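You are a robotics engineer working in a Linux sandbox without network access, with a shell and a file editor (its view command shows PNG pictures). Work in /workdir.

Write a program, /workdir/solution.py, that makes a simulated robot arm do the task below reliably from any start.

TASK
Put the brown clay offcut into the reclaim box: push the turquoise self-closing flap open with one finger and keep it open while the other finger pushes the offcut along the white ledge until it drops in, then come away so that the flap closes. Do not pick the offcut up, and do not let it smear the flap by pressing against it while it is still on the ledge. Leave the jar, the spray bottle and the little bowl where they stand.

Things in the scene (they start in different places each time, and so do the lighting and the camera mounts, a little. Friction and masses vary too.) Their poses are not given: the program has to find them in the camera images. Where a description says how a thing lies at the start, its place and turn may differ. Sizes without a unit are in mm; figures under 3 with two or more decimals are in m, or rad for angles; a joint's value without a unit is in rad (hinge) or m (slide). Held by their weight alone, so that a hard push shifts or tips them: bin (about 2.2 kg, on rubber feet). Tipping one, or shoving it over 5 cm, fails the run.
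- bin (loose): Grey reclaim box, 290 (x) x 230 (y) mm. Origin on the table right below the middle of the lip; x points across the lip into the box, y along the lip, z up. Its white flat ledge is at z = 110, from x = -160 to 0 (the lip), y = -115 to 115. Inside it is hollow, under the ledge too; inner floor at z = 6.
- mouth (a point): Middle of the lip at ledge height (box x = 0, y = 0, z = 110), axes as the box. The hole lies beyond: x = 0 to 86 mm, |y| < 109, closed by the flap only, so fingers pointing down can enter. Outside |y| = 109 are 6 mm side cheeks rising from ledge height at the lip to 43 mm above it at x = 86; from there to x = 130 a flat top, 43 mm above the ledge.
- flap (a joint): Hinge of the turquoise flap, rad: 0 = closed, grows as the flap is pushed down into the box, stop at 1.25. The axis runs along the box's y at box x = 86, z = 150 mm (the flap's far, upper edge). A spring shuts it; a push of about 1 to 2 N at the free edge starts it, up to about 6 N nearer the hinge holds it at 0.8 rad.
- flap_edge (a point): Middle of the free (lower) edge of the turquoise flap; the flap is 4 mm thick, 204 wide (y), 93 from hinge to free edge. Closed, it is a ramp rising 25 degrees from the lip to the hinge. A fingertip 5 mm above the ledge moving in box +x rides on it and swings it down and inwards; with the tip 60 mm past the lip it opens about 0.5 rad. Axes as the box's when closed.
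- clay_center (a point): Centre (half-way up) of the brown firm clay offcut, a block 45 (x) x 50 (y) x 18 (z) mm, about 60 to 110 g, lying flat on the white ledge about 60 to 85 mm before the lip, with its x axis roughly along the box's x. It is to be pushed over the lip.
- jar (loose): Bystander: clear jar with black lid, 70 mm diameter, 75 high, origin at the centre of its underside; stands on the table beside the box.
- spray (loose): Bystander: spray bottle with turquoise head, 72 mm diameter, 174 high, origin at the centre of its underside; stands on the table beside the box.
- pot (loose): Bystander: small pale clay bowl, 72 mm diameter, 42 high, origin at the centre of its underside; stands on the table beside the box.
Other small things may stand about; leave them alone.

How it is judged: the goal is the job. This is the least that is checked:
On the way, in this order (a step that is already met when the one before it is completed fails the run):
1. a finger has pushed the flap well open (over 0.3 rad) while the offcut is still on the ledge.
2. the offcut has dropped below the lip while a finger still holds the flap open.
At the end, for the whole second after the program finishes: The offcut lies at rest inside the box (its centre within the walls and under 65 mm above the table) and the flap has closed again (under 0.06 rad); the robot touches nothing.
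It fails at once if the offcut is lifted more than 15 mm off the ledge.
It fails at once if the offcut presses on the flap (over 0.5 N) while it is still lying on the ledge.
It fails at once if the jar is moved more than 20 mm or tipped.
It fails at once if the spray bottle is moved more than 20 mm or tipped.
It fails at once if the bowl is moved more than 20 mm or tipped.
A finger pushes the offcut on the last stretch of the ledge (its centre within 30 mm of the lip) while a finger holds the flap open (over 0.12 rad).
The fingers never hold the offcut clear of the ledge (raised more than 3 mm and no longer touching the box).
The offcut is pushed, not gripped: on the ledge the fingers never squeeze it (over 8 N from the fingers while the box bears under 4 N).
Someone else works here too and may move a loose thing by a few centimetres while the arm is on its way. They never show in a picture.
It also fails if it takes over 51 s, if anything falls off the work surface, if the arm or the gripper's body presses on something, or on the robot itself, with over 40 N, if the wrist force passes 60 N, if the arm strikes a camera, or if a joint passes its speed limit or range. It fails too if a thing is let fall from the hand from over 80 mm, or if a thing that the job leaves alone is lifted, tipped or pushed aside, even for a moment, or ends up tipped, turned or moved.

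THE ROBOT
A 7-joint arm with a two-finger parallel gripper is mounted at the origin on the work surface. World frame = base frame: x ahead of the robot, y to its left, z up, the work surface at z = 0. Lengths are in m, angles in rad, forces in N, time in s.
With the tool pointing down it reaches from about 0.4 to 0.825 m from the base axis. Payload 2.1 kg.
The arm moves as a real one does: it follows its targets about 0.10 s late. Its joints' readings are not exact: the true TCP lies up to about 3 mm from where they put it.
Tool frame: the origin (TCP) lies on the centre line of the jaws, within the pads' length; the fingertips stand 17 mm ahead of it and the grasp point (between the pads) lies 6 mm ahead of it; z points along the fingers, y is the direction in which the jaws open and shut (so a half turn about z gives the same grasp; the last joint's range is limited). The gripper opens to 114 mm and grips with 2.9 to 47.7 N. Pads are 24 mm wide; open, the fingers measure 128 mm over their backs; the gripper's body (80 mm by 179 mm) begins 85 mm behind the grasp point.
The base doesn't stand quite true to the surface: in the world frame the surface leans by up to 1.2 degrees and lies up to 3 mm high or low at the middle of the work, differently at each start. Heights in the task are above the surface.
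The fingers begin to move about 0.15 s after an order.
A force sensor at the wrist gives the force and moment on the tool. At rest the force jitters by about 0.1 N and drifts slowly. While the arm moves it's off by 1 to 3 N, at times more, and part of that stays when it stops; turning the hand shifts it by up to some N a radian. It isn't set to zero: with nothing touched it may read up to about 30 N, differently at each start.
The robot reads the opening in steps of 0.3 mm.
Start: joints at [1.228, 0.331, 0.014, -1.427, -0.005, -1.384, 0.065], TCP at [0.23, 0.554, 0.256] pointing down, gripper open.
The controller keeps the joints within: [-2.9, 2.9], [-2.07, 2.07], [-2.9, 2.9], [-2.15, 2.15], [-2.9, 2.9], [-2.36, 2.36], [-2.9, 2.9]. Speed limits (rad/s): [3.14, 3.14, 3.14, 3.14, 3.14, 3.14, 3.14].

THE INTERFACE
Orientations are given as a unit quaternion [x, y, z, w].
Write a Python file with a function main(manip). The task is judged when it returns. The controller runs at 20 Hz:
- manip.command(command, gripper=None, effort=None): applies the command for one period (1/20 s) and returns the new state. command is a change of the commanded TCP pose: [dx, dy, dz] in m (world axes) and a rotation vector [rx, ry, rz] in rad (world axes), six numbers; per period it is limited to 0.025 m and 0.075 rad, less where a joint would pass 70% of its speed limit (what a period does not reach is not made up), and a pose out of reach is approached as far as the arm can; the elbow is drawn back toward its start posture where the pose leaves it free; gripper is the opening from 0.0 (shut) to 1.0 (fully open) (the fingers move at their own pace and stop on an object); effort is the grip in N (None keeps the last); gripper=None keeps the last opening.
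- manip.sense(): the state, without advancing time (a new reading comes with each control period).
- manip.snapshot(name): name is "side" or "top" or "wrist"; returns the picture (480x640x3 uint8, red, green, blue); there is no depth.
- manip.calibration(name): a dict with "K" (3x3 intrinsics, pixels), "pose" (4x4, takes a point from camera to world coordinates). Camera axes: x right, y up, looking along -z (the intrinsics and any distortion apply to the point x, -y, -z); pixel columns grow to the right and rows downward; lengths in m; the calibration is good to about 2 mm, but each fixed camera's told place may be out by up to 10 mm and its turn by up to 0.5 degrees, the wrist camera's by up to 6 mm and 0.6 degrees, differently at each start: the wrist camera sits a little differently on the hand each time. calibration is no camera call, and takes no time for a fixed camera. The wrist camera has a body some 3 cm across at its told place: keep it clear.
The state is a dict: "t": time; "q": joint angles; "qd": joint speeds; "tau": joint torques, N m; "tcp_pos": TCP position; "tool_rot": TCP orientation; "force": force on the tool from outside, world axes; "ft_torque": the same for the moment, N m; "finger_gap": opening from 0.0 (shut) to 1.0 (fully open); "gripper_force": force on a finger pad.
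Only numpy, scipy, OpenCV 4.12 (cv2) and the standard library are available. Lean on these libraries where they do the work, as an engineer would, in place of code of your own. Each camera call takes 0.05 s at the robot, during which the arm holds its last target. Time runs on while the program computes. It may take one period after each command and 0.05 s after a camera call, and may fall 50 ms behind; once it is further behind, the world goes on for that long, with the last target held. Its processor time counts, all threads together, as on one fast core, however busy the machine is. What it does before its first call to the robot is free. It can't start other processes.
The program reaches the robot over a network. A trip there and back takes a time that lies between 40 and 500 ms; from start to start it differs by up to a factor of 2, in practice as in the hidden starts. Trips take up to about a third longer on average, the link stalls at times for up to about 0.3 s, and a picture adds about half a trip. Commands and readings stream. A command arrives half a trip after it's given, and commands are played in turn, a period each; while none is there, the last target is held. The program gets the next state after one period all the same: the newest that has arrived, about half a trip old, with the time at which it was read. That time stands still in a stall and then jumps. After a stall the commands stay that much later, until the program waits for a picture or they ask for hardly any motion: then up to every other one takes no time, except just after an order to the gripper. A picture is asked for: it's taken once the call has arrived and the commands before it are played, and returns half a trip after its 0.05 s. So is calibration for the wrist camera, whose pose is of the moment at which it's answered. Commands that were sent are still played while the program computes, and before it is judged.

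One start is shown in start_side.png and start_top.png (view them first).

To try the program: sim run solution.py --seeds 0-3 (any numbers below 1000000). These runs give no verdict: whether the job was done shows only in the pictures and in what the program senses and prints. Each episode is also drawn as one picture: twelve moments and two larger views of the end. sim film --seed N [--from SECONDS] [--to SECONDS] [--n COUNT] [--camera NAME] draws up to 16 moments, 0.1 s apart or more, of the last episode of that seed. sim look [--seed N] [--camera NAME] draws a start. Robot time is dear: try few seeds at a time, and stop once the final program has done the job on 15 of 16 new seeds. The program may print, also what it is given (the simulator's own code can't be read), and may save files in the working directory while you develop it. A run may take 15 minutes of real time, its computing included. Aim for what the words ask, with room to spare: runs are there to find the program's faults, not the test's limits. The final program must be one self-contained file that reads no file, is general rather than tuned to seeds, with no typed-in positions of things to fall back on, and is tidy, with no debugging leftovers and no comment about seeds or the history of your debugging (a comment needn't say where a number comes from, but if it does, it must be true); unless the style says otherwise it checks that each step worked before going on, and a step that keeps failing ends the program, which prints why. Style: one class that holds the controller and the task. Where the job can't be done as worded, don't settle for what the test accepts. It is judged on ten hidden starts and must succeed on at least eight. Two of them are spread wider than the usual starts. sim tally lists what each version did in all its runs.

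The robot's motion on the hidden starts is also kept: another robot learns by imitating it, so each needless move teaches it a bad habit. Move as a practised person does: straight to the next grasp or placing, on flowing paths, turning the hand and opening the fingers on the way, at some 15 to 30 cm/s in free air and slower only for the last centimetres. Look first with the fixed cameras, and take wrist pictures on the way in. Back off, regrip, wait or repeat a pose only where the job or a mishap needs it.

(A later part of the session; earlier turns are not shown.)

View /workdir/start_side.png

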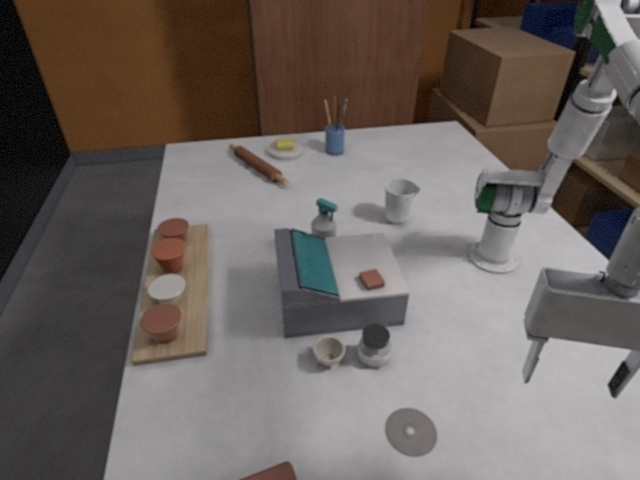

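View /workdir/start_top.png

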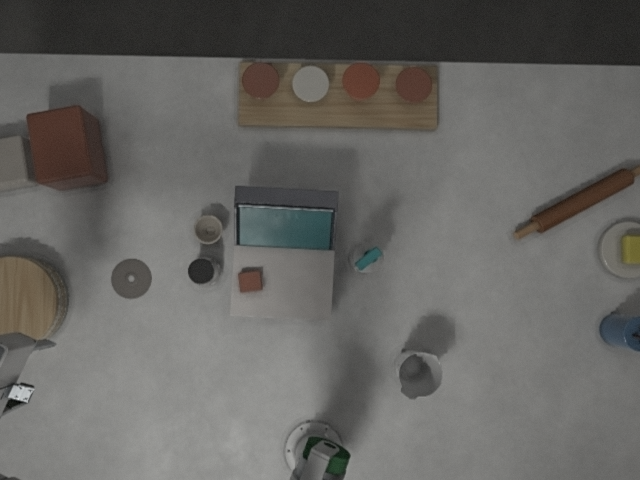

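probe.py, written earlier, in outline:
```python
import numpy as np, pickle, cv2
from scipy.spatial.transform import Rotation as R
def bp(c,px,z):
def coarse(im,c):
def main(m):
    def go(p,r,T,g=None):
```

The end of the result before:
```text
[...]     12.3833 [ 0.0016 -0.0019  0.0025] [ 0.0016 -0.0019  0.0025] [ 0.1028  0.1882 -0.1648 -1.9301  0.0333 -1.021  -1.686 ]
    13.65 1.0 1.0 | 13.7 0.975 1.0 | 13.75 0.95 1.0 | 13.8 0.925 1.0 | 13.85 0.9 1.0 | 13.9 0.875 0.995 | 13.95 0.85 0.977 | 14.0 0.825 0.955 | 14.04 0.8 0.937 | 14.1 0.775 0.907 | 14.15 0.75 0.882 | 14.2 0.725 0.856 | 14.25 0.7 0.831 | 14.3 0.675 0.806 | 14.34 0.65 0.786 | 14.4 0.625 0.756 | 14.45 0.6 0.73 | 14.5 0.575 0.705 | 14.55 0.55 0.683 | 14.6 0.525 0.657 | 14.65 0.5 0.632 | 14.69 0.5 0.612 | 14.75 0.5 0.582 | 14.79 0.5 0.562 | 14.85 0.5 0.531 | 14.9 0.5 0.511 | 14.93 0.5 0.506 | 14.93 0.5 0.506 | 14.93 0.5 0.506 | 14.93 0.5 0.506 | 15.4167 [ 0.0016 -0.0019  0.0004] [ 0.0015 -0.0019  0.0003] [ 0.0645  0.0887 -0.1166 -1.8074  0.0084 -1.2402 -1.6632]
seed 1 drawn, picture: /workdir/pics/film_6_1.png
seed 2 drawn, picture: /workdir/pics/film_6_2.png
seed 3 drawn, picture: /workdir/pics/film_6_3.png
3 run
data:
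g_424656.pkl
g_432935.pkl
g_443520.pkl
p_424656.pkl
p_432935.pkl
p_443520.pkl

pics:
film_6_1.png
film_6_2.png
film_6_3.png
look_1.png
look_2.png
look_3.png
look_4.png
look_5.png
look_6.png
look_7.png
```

```bash
cd /workdir; python3 -c "
import cv2,numpy as np,pickle
np.set_printoptions(precision=4,suppress=True,linewidth=200)
rows=[]
for f in ['443520','432935','424656']:
    d=pickle.load(open(f'data/p_{f}.pkl','rb'))
    print(d['s']['tcp_pos'],d['s1']['tcp_pos'],d['s1']['t'])
    for q,s in d['log'][:64:4]: print(s['t'],q,s['tcp_pos'],s['force'])
    rows.append(np.hstack([d['w'][i][0] for i in (0,2,4)]))
cv2.imwrite('m.png',np.vstack(rows)[...,::-1])"
```

View /workdir/m.png

View /workdir/pics/film_6_1.png

```text
[0.2268 0.5569 0.2527] [0.2267 0.5571 0.2528] 0.5
0.55 [0.227  0.5564 0.2527] [0.2267 0.5571 0.2528] [ 1.1471 -7.0173 -2.9883]
0.75 [0.2314 0.5448 0.252 ] [0.2271 0.5567 0.2534] [ 0.9821 -6.0602 -4.6933]
0.95 [0.241  0.5194 0.2505] [0.235  0.5404 0.2543] [ 1.204  -6.9403 -3.3136]
1.15 [0.2551 0.4826 0.2484] [0.2462 0.5126 0.2533] [-0.4672 -7.7465 -5.1628]
1.35 [0.2727 0.4364 0.2457] [0.2611 0.4743 0.2514] [ 1.0757 -6.7871 -2.5811]
1.55 [0.293  0.3831 0.2426] [0.2793 0.427  0.2489] [ 1.1782 -5.5795 -3.0818]
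1.75 [0.3152 0.3249 0.2393] [0.2965 0.3803 0.2462] [-0.2316 -5.0365 -4.4631]
1.95 [0.3384 0.264  0.2357] [0.3194 0.3218 0.243 ] [ 4.0715 -4.938  -4.4442]
2.15 [0.3618 0.2025 0.2322] [0.3427 0.2608 0.2396] [ 2.7504 -3.4343 -4.0866]
2.35 [0.3846 0.1426 0.2287] [0.3651 0.1986 0.236 ] [ 2.4559 -4.9585 -2.1782]
2.55 [0.406  0.0866 0.2255] [0.3871 0.1379 0.2333] [ 2.5105 -4.6704 -4.6205]
2.7417 [0.425  0.0366 0.2226] [0.4052 0.0808 0.2283] [ 1.8214 -6.2225 -0.2473]
2.9333 [ 0.441  -0.0052  0.2202] [0.423  0.0329 0.2256] [ 1.8252 -5.1923 -1.8787]
3.1417 [ 0.4529 -0.0366  0.2183] [ 0.4396 -0.0074  0.223 ] [ 2.7586 -4.872  -2.9309]
3.3417 [ 0.46   -0.0553  0.2173] [ 0.4512 -0.0409  0.2213] [ 1.843  -5.0762 -4.4092]
4.3583 [ 0.4618 -0.0598  0.2167] [ 0.4652 -0.0625  0.2198] [ 2.8264 -4.2284 -3.4865]
[0.2288 0.5561 0.2554] [0.2288 0.5561 0.2554] 0.5667
0.6083 [0.229  0.5557 0.2554] [0.2288 0.5561 0.2554] [ -0.3738  -3.0088 -11.5886]
0.8167 [0.2335 0.546  0.2546] [0.229  0.5557 0.2569] [ -0.0446  -2.2938 -10.389 ]
1.0167 [0.2435 0.5251 0.2531] [0.2363 0.5411 0.2556] [ -0.0846  -2.8054 -10.5662]
1.2083 [0.2579 0.4946 0.2508] [0.2474 0.5182 0.2533] [ -2.0847  -3.3542 -11.2156]
1.4167 [0.276  0.4564 0.2479] [0.2636 0.4844 0.2507] [  0.7721  -4.0688 -14.5623]
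1.6167 [0.2969 0.4123 0.2446] [0.2825 0.4448 0.2479] [  0.7038  -2.4643 -12.5591]
1.8167 [0.3197 0.3642 0.2409] [0.3039 0.3996 0.2446] [  0.6821  -1.3396 -12.6907]
2.0167 [0.3436 0.3137 0.2372] [0.3271 0.3507 0.241 ] [ -2.2082  -1.0296 -11.709 ]
2.2083 [0.3677 0.2629 0.2333] [0.35   0.3022 0.2374] [ -0.267   -0.5689 -12.1284]
2.4167 [0.3912 0.2133 0.2296] [0.375  0.2493 0.2335] [ -2.1614  -1.3941 -11.0227]
2.6167 [0.4132 0.167  0.2261] [0.398  0.2003 0.2303] [ -0.5481  -1.834  -11.0876]
2.8083 [0.4328 0.1256 0.223 ] [0.4176 0.1561 0.227 ] [ -1.7699  -2.8916 -13.4197]
3.0167 [0.4492 0.0911 0.2204] [0.4358 0.1138 0.2226] [  0.1441  -3.2084 -11.4167]
3.2167 [0.4615 0.0651 0.2184] [0.4512 0.0806 0.2201] [ -0.1984  -4.2861 -11.9167]
3.4083 [0.4688 0.0496 0.2173] [0.462  0.0566 0.2184] [ -0.6702  -2.2099 -10.7919]
4.3417 [0.4706 0.0459 0.2167] [0.472  0.0444 0.2171] [  0.2513  -2.6097 -11.1632]
[0.2287 0.556  0.2552] [0.2288 0.556  0.2553] 0.4833
0.525 [0.2289 0.5555 0.2552] [0.2287 0.556  0.2553] [ 3.4638 -0.2639  0.3605]
0.7333 [0.2328 0.5461 0.2545] [0.229  0.5558 0.2565] [ 3.6752  0.2441 -0.0552]
0.9333 [0.2413 0.5257 0.2529] [0.2331 0.5443 0.2558] [3.3802 0.0363 0.2495]
1.1333 [0.2537 0.4959 0.2506] [0.2443 0.5204 0.2534] [ 3.6023  1.014  -0.7391]
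1.3333 [0.2693 0.4585 0.2477] [0.2584 0.4888 0.2511] [ 3.6883 -0.3299  1.0867]
1.5333 [0.2872 0.4155 0.2444] [0.2744 0.4505 0.2484] [ 3.0638 -1.5378 -0.1513]
1.7333 [0.3068 0.3684 0.2408] [0.2926 0.4067 0.2451] [ 6.1003 -1.052   1.796 ]
1.9333 [0.3273 0.3191 0.2371] [0.3123 0.3592 0.2416] [ 3.9831 -1.9782  0.128 ]
2.1333 [0.3481 0.2693 0.2332] [0.3326 0.3099 0.2378] [ 2.7166 -0.7346  1.4354]
2.3333 [0.3682 0.2209 0.2295] [0.3532 0.2602 0.2341] [4.6602 1.454  0.0511]
2.5333 [0.3871 0.1756 0.2261] [0.3731 0.2121 0.2304] [ 2.7647 -0.4775  1.5223]
2.7333 [0.4039 0.1352 0.223 ] [0.3918 0.167  0.2276] [4.8376 0.8662 0.9593]
2.9333 [0.418  0.1014 0.2204] [0.4071 0.1268 0.2243] [ 2.7528 -0.0287 -0.4124]
3.1333 [0.4286 0.076  0.2184] [0.419  0.0937 0.2204] [2.4256 0.6002 0.0833]
3.3333 [0.4349 0.0609 0.2173] [0.4289 0.0697 0.2186] [ 3.8651 -1.1909 -0.0103]
4.3167 [0.4364 0.0573 0.2167] [0.4379 0.0554 0.2173] [2.9748 0.3757 0.1386]
```

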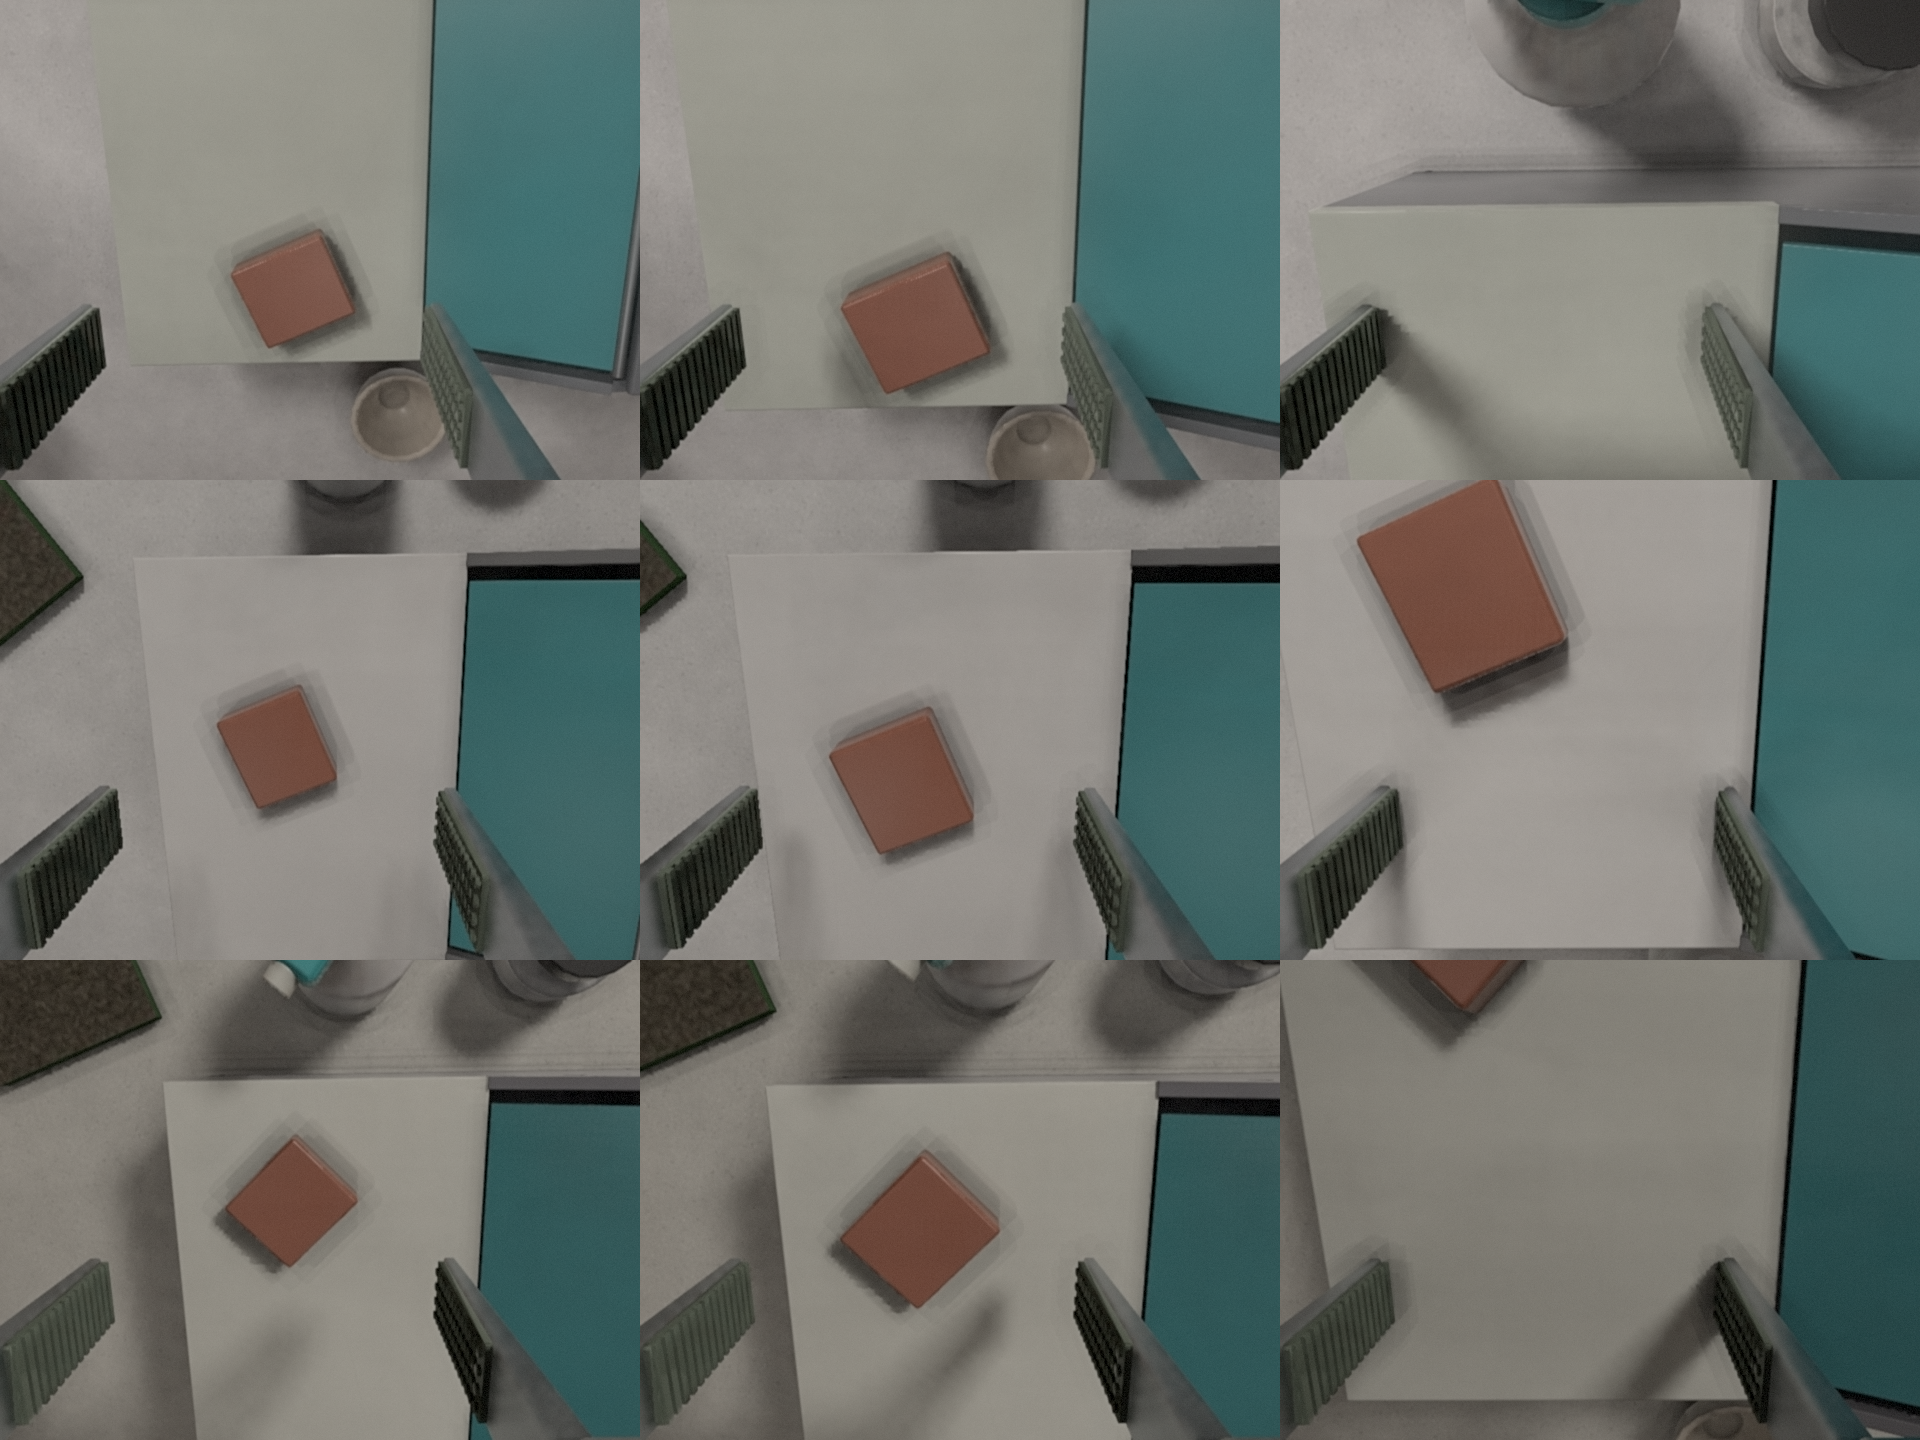

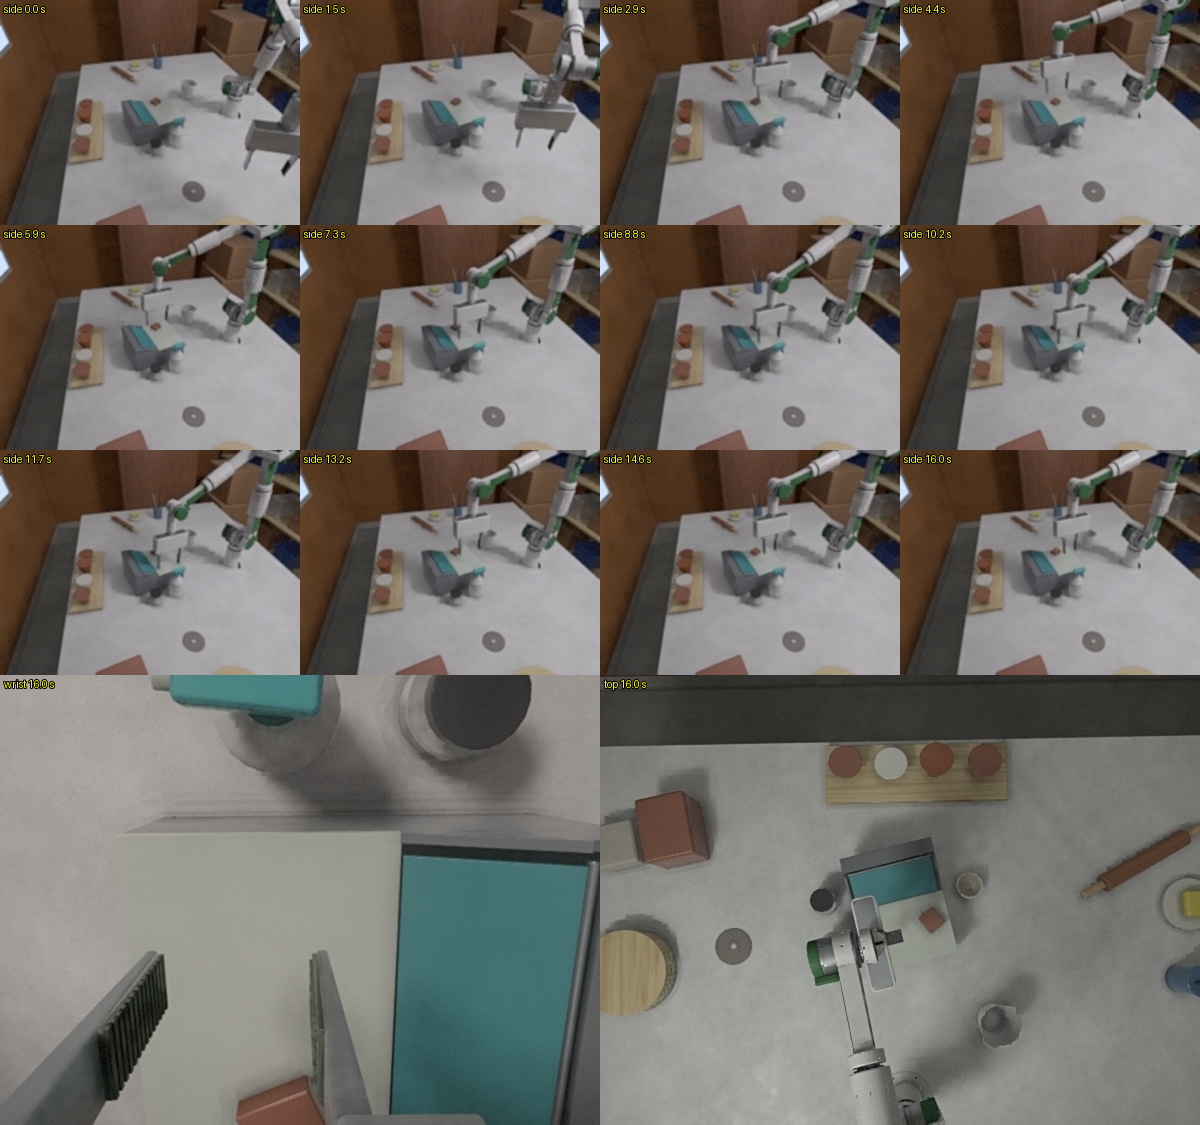

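```bash
cd /workdir; cat > v.py <<'E'
import cv2,numpy as np,pickle
from scipy.spatial.transform import Rotation as R
np.set_printoptions(precision=4,suppress=True,linewidth=200)
def T(s):
    M=np.eye(4);M[:3,:3]=R.from_quat(s['tool_rot']).as_matrix();M[:3,3]=s['tcp_pos'];return M
def pr(K,P,X):
    c=(X-P[:3,3])@P[:3,:3]; return np.c_[K[0,2]+K[0,0]*c[:,0]/-c[:,2],K[1,2]+K[1,1]*c[:,1]/c[:,2]]
rows=[]
for f in ['443520','432935','424656']:
    d=pickle.load(open(f'data/p_{f}.pkl','rb'))
    H=np.linalg.inv(T(d['s1']))@d['wrist'][1]['pose'];K=d['wrist'][1]['K']
    print(H[:3,3],R.from_matrix(H[:3,:3]).as_euler('xyz',degrees=True))
    for w in d['w']:
        h=np.linalg.inv(T(w[3]))@w[1]['pose']; print('  ',h[:3,3],R.from_matrix(h[:3,:3]).as_euler('xyz',degrees=True),R.from_quat(w[2]['tool_rot']).as_euler('xyz',degrees=True))
    row=[]
    for im in (d['wrist'][0],d['w'][0][0]):
      for x0,s in ((0,-1),(400,1)):
        c=cv2.resize(im[280:480,x0:x0+160],None,fx=3,fy=3,interpolation=cv2.INTER_CUBIC)
        c=cv2.convertScaleAbs(c,alpha=1.5)
        X=np.array([[12,57,17],[-12,57,17],[12,64,17],[12,57,-23],[-12,57,-23],[12,64,-23]])*[1,s,1]/1e3
        for p in pr(K,H,X): cv2.circle(c,(int((p[0]-x0+.5)*3),int((p[1]-280+.5)*3)),3,(255,0,0),-1)
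        row.append(c)
    rows.append(np.hstack(row))
cv2.imwrite('m.png',np.vstack(rows)[...,::-1])
E
python3 v.py
```

View /workdir/m.png

```text
[ 0.0776  0.0206 -0.1619] [164.8531   0.0123  89.9921]
   [ 0.0776  0.0206 -0.1619] [164.853    0.0122  89.9921] [179.7856  -0.2013 102.924 ]
   [ 0.0776  0.0206 -0.1619] [164.8531   0.0125  89.9923] [179.7132  -0.1099 103.0946]
   [ 0.0776  0.0206 -0.1619] [164.8541   0.0118  89.9916] [179.6949  -0.1088 103.0499]
   [ 0.0776  0.0206 -0.1619] [164.853    0.0121  89.9921] [179.6965  -0.0768 103.0255]
   [ 0.0776  0.0206 -0.1619] [164.8531   0.012   89.9916] [179.7199  -0.0752 103.0172]
   [ 0.0776  0.0206 -0.1619] [164.8528   0.015   89.9919] [179.6449  -0.0816 103.0317]
[ 0.0776  0.0206 -0.1619] [164.853    0.0122  89.9921]
   [ 0.0775  0.0206 -0.1619] [164.8531   0.0125  90.0009] [179.942    0.1298  77.8429]
   [ 0.0776  0.0206 -0.1619] [164.8528   0.0122  89.992 ] [179.9363   0.1705  78.103 ]
   [ 0.0776  0.0206 -0.1619] [164.853    0.0121  89.9922] [179.9498   0.1534  77.9288]
   [ 0.0776  0.0206 -0.1619] [164.8526   0.0114  89.9923] [179.9317   0.1859  77.9172]
   [ 0.0776  0.0206 -0.1619] [164.853    0.0122  89.9921] [179.9587   0.205   77.9555]
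   [ 0.0776  0.0206 -0.1619] [164.8533   0.0137  89.9922] [179.879    0.1777  77.9124]
[ 0.0776  0.0206 -0.1619] [164.8529   0.0123  89.9921]
   [ 0.0776  0.0206 -0.1619] [164.8536   0.013   89.9991] [179.6696   0.1153  92.0471]
   [ 0.0776  0.0206 -0.1619] [164.853    0.0123  89.9923] [179.6898   0.1404  92.198 ]
   [ 0.0776  0.0206 -0.1619] [164.853    0.0125  89.9922] [179.6941   0.1707  92.1795]
   [ 0.0776  0.0206 -0.1619] [164.8529   0.0121  89.9922] [179.6893   0.1479  92.1877]
   [ 0.0776  0.0206 -0.1619] [164.853    0.0124  89.9922] [179.7275   0.1584  92.2256]
   [ 0.0776  0.0206 -0.1619] [164.8532   0.0124  89.9923] [179.6757   0.1668  92.1836]
```

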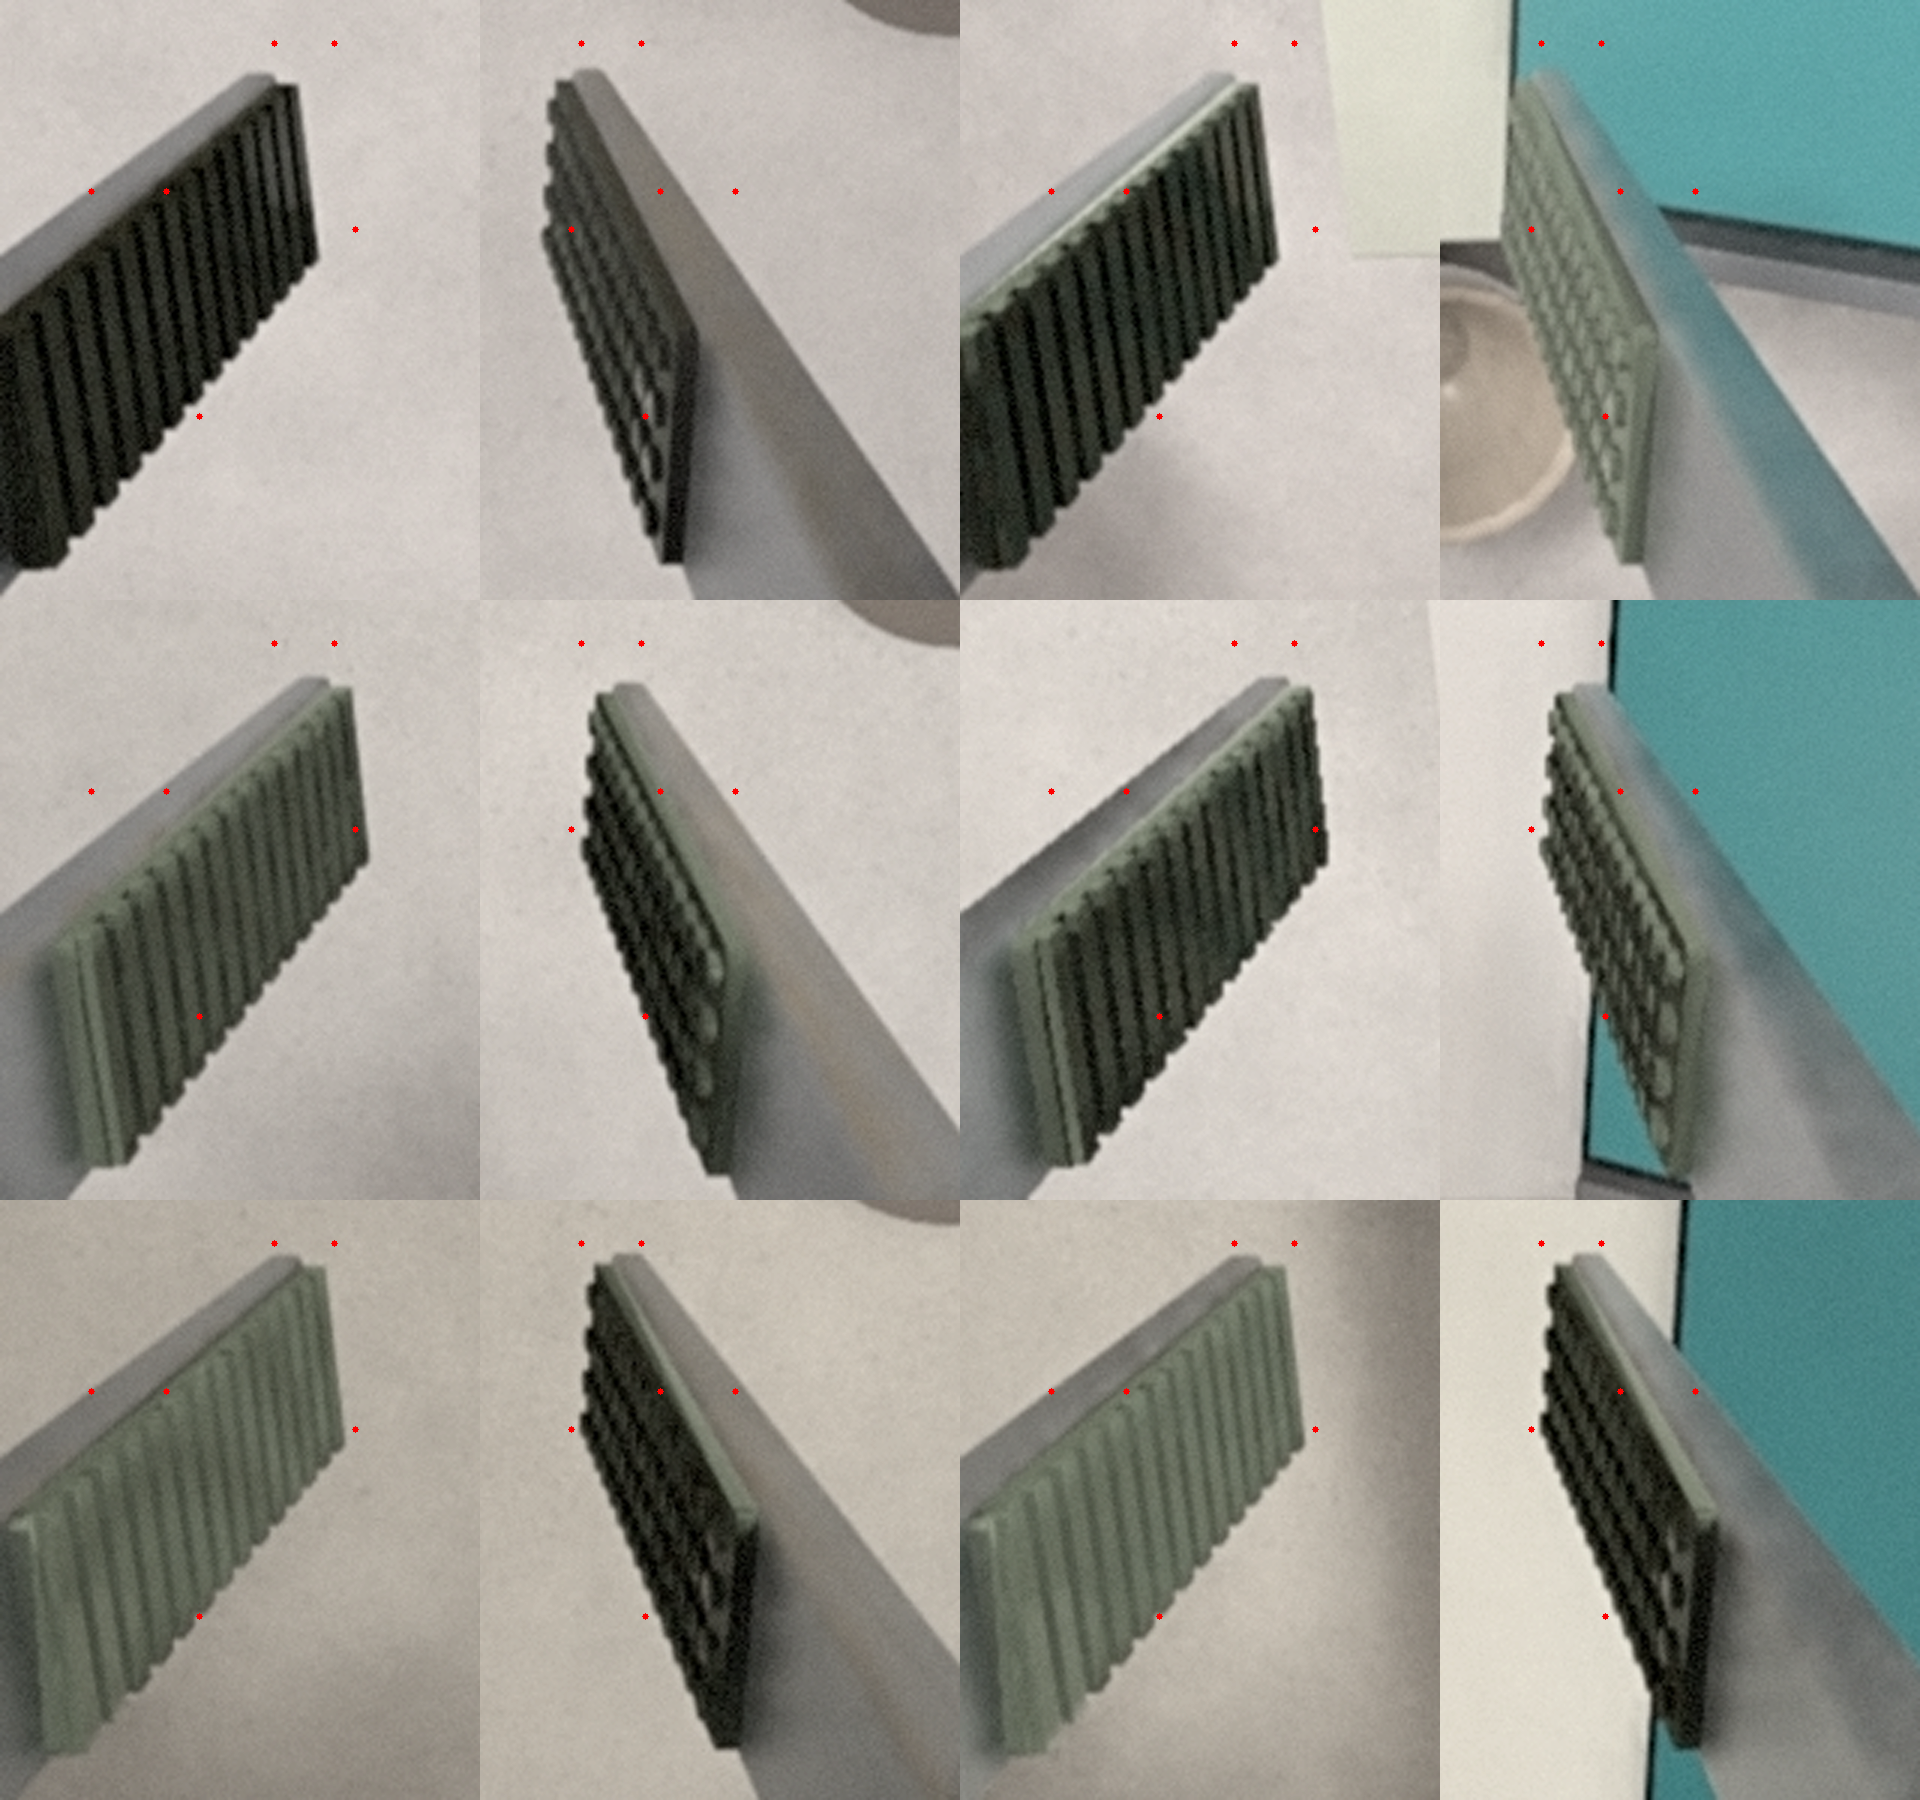

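```bash
cd /workdir; mkdir -p looks; time (for s in $(seq 10 49); do for c in top wrist; do p=$(sim look --seed $s --camera $c | awk '{print $2}'); cp $p looks/${c}_$s.png; done; done)
cat > v2.py <<'E'
import cv2,numpy as np,pickle
from probe import *
c=pickle.load(open('data/g_432935.pkl','rb'))['top'][1]
A=[];B=[]
for s in range(10,50):
    im=cv2.imread(f'looks/top_{s}.png'); A.append(im[110:370,200:440]);B.append(cv2.resize(cv2.imread(f'looks/wrist_{s}.png')[240:],(240,90),interpolation=cv2.INTER_AREA))
    o,yaw,p,th=coarse(im[...,::-1].copy(),c); d=p-o
    print(s,o.round(3),round(np.degrees(yaw)),round(1e3*(d[0]*np.cos(yaw)+d[1]*np.sin(yaw))),round(1e3*(d[1]*np.cos(yaw)-d[0]*np.sin(yaw))),round(np.degrees(th)))
cv2.imwrite('m.png',np.vstack([np.hstack(X[i:i+8]) for X in (A,B) for i in range(0,40,8)]))
E
python3 v2.py
```

View /workdir/m.png

```text
10 [ 0.574 -0.03 ] -11 -106 -5 -45
11 [0.515 0.002] -12 -75 -10 13
12 [0.599 0.183] -9 -97 15 37
13 [0.612 0.123] -5 -70 39 -31
14 [0.6   0.014] 10 -98 74 -16
15 [0.567 0.063] -13 -113 53 41
16 [ 0.553 -0.123] -2 -118 -6 -26
17 [ 0.536 -0.128] -4 -74 -65 -45
18 [0.475 0.128] -13 -90 44 21
19 [0.555 0.158] -12 -78 24 -32
20 [ 0.569 -0.05 ] 1 -91 -11 0
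21 [0.509 0.102] -10 -85 -29 42
22 [ 0.58 -0.04] 6 -85 -17 -20
23 [0.639 0.106] -12 -117 -59 -14
24 [ 0.532 -0.154] 0 -72 -63 33
25 [ 0.593 -0.1  ] -1 -114 3 -28
26 [ 0.631 -0.132] 6 -117 -41 -6
27 [0.572 0.006] -5 -114 38 -5
28 [ 0.611 -0.043] -13 -80 -65 -3
29 [0.577 0.008] -5 -81 -51 -35
30 [ 0.513 -0.098] 5 -76 -9 11
31 [0.63  0.039] -1 -85 -16 36
32 [0.564 0.092] -3 -109 8 36
33 [0.545 0.103] -7 -66 19 -26
34 [0.579 0.014] 4 -98 40 -19
35 [0.49  0.342] -43 156 -209 -30
36 [0.557 0.004] -3 -94 -18 -23
37 [ 0.547 -0.111] 8 -119 15 -7
38 [ 0.51  -0.054] 4 -56 49 4
39 [ 0.583 -0.069] -4 -109 -42 -14
40 [ 0.594 -0.011] -11 -90 -19 33
41 [0.542 0.16 ] 10 -75 64 4
42 [ 0.603 -0.118] 5 -94 66 -28
43 [ 0.502 -0.035] 10 -82 -28 40
44 [ 0.568 -0.127] 16 -99 -56 45
45 [ 0.573 -0.047] 10 -82 -58 40
46 [ 0.55  -0.062] 5 -67 71 25
47 [0.511 0.103] -9 -101 71 19
48 [ 0.579 -0.031] 5 -86 -15 34
49 [ 0.51  -0.107] 5 -124 -76 6

real	1m41.464s
user	0m2.684s
sys	0m0.858s
```

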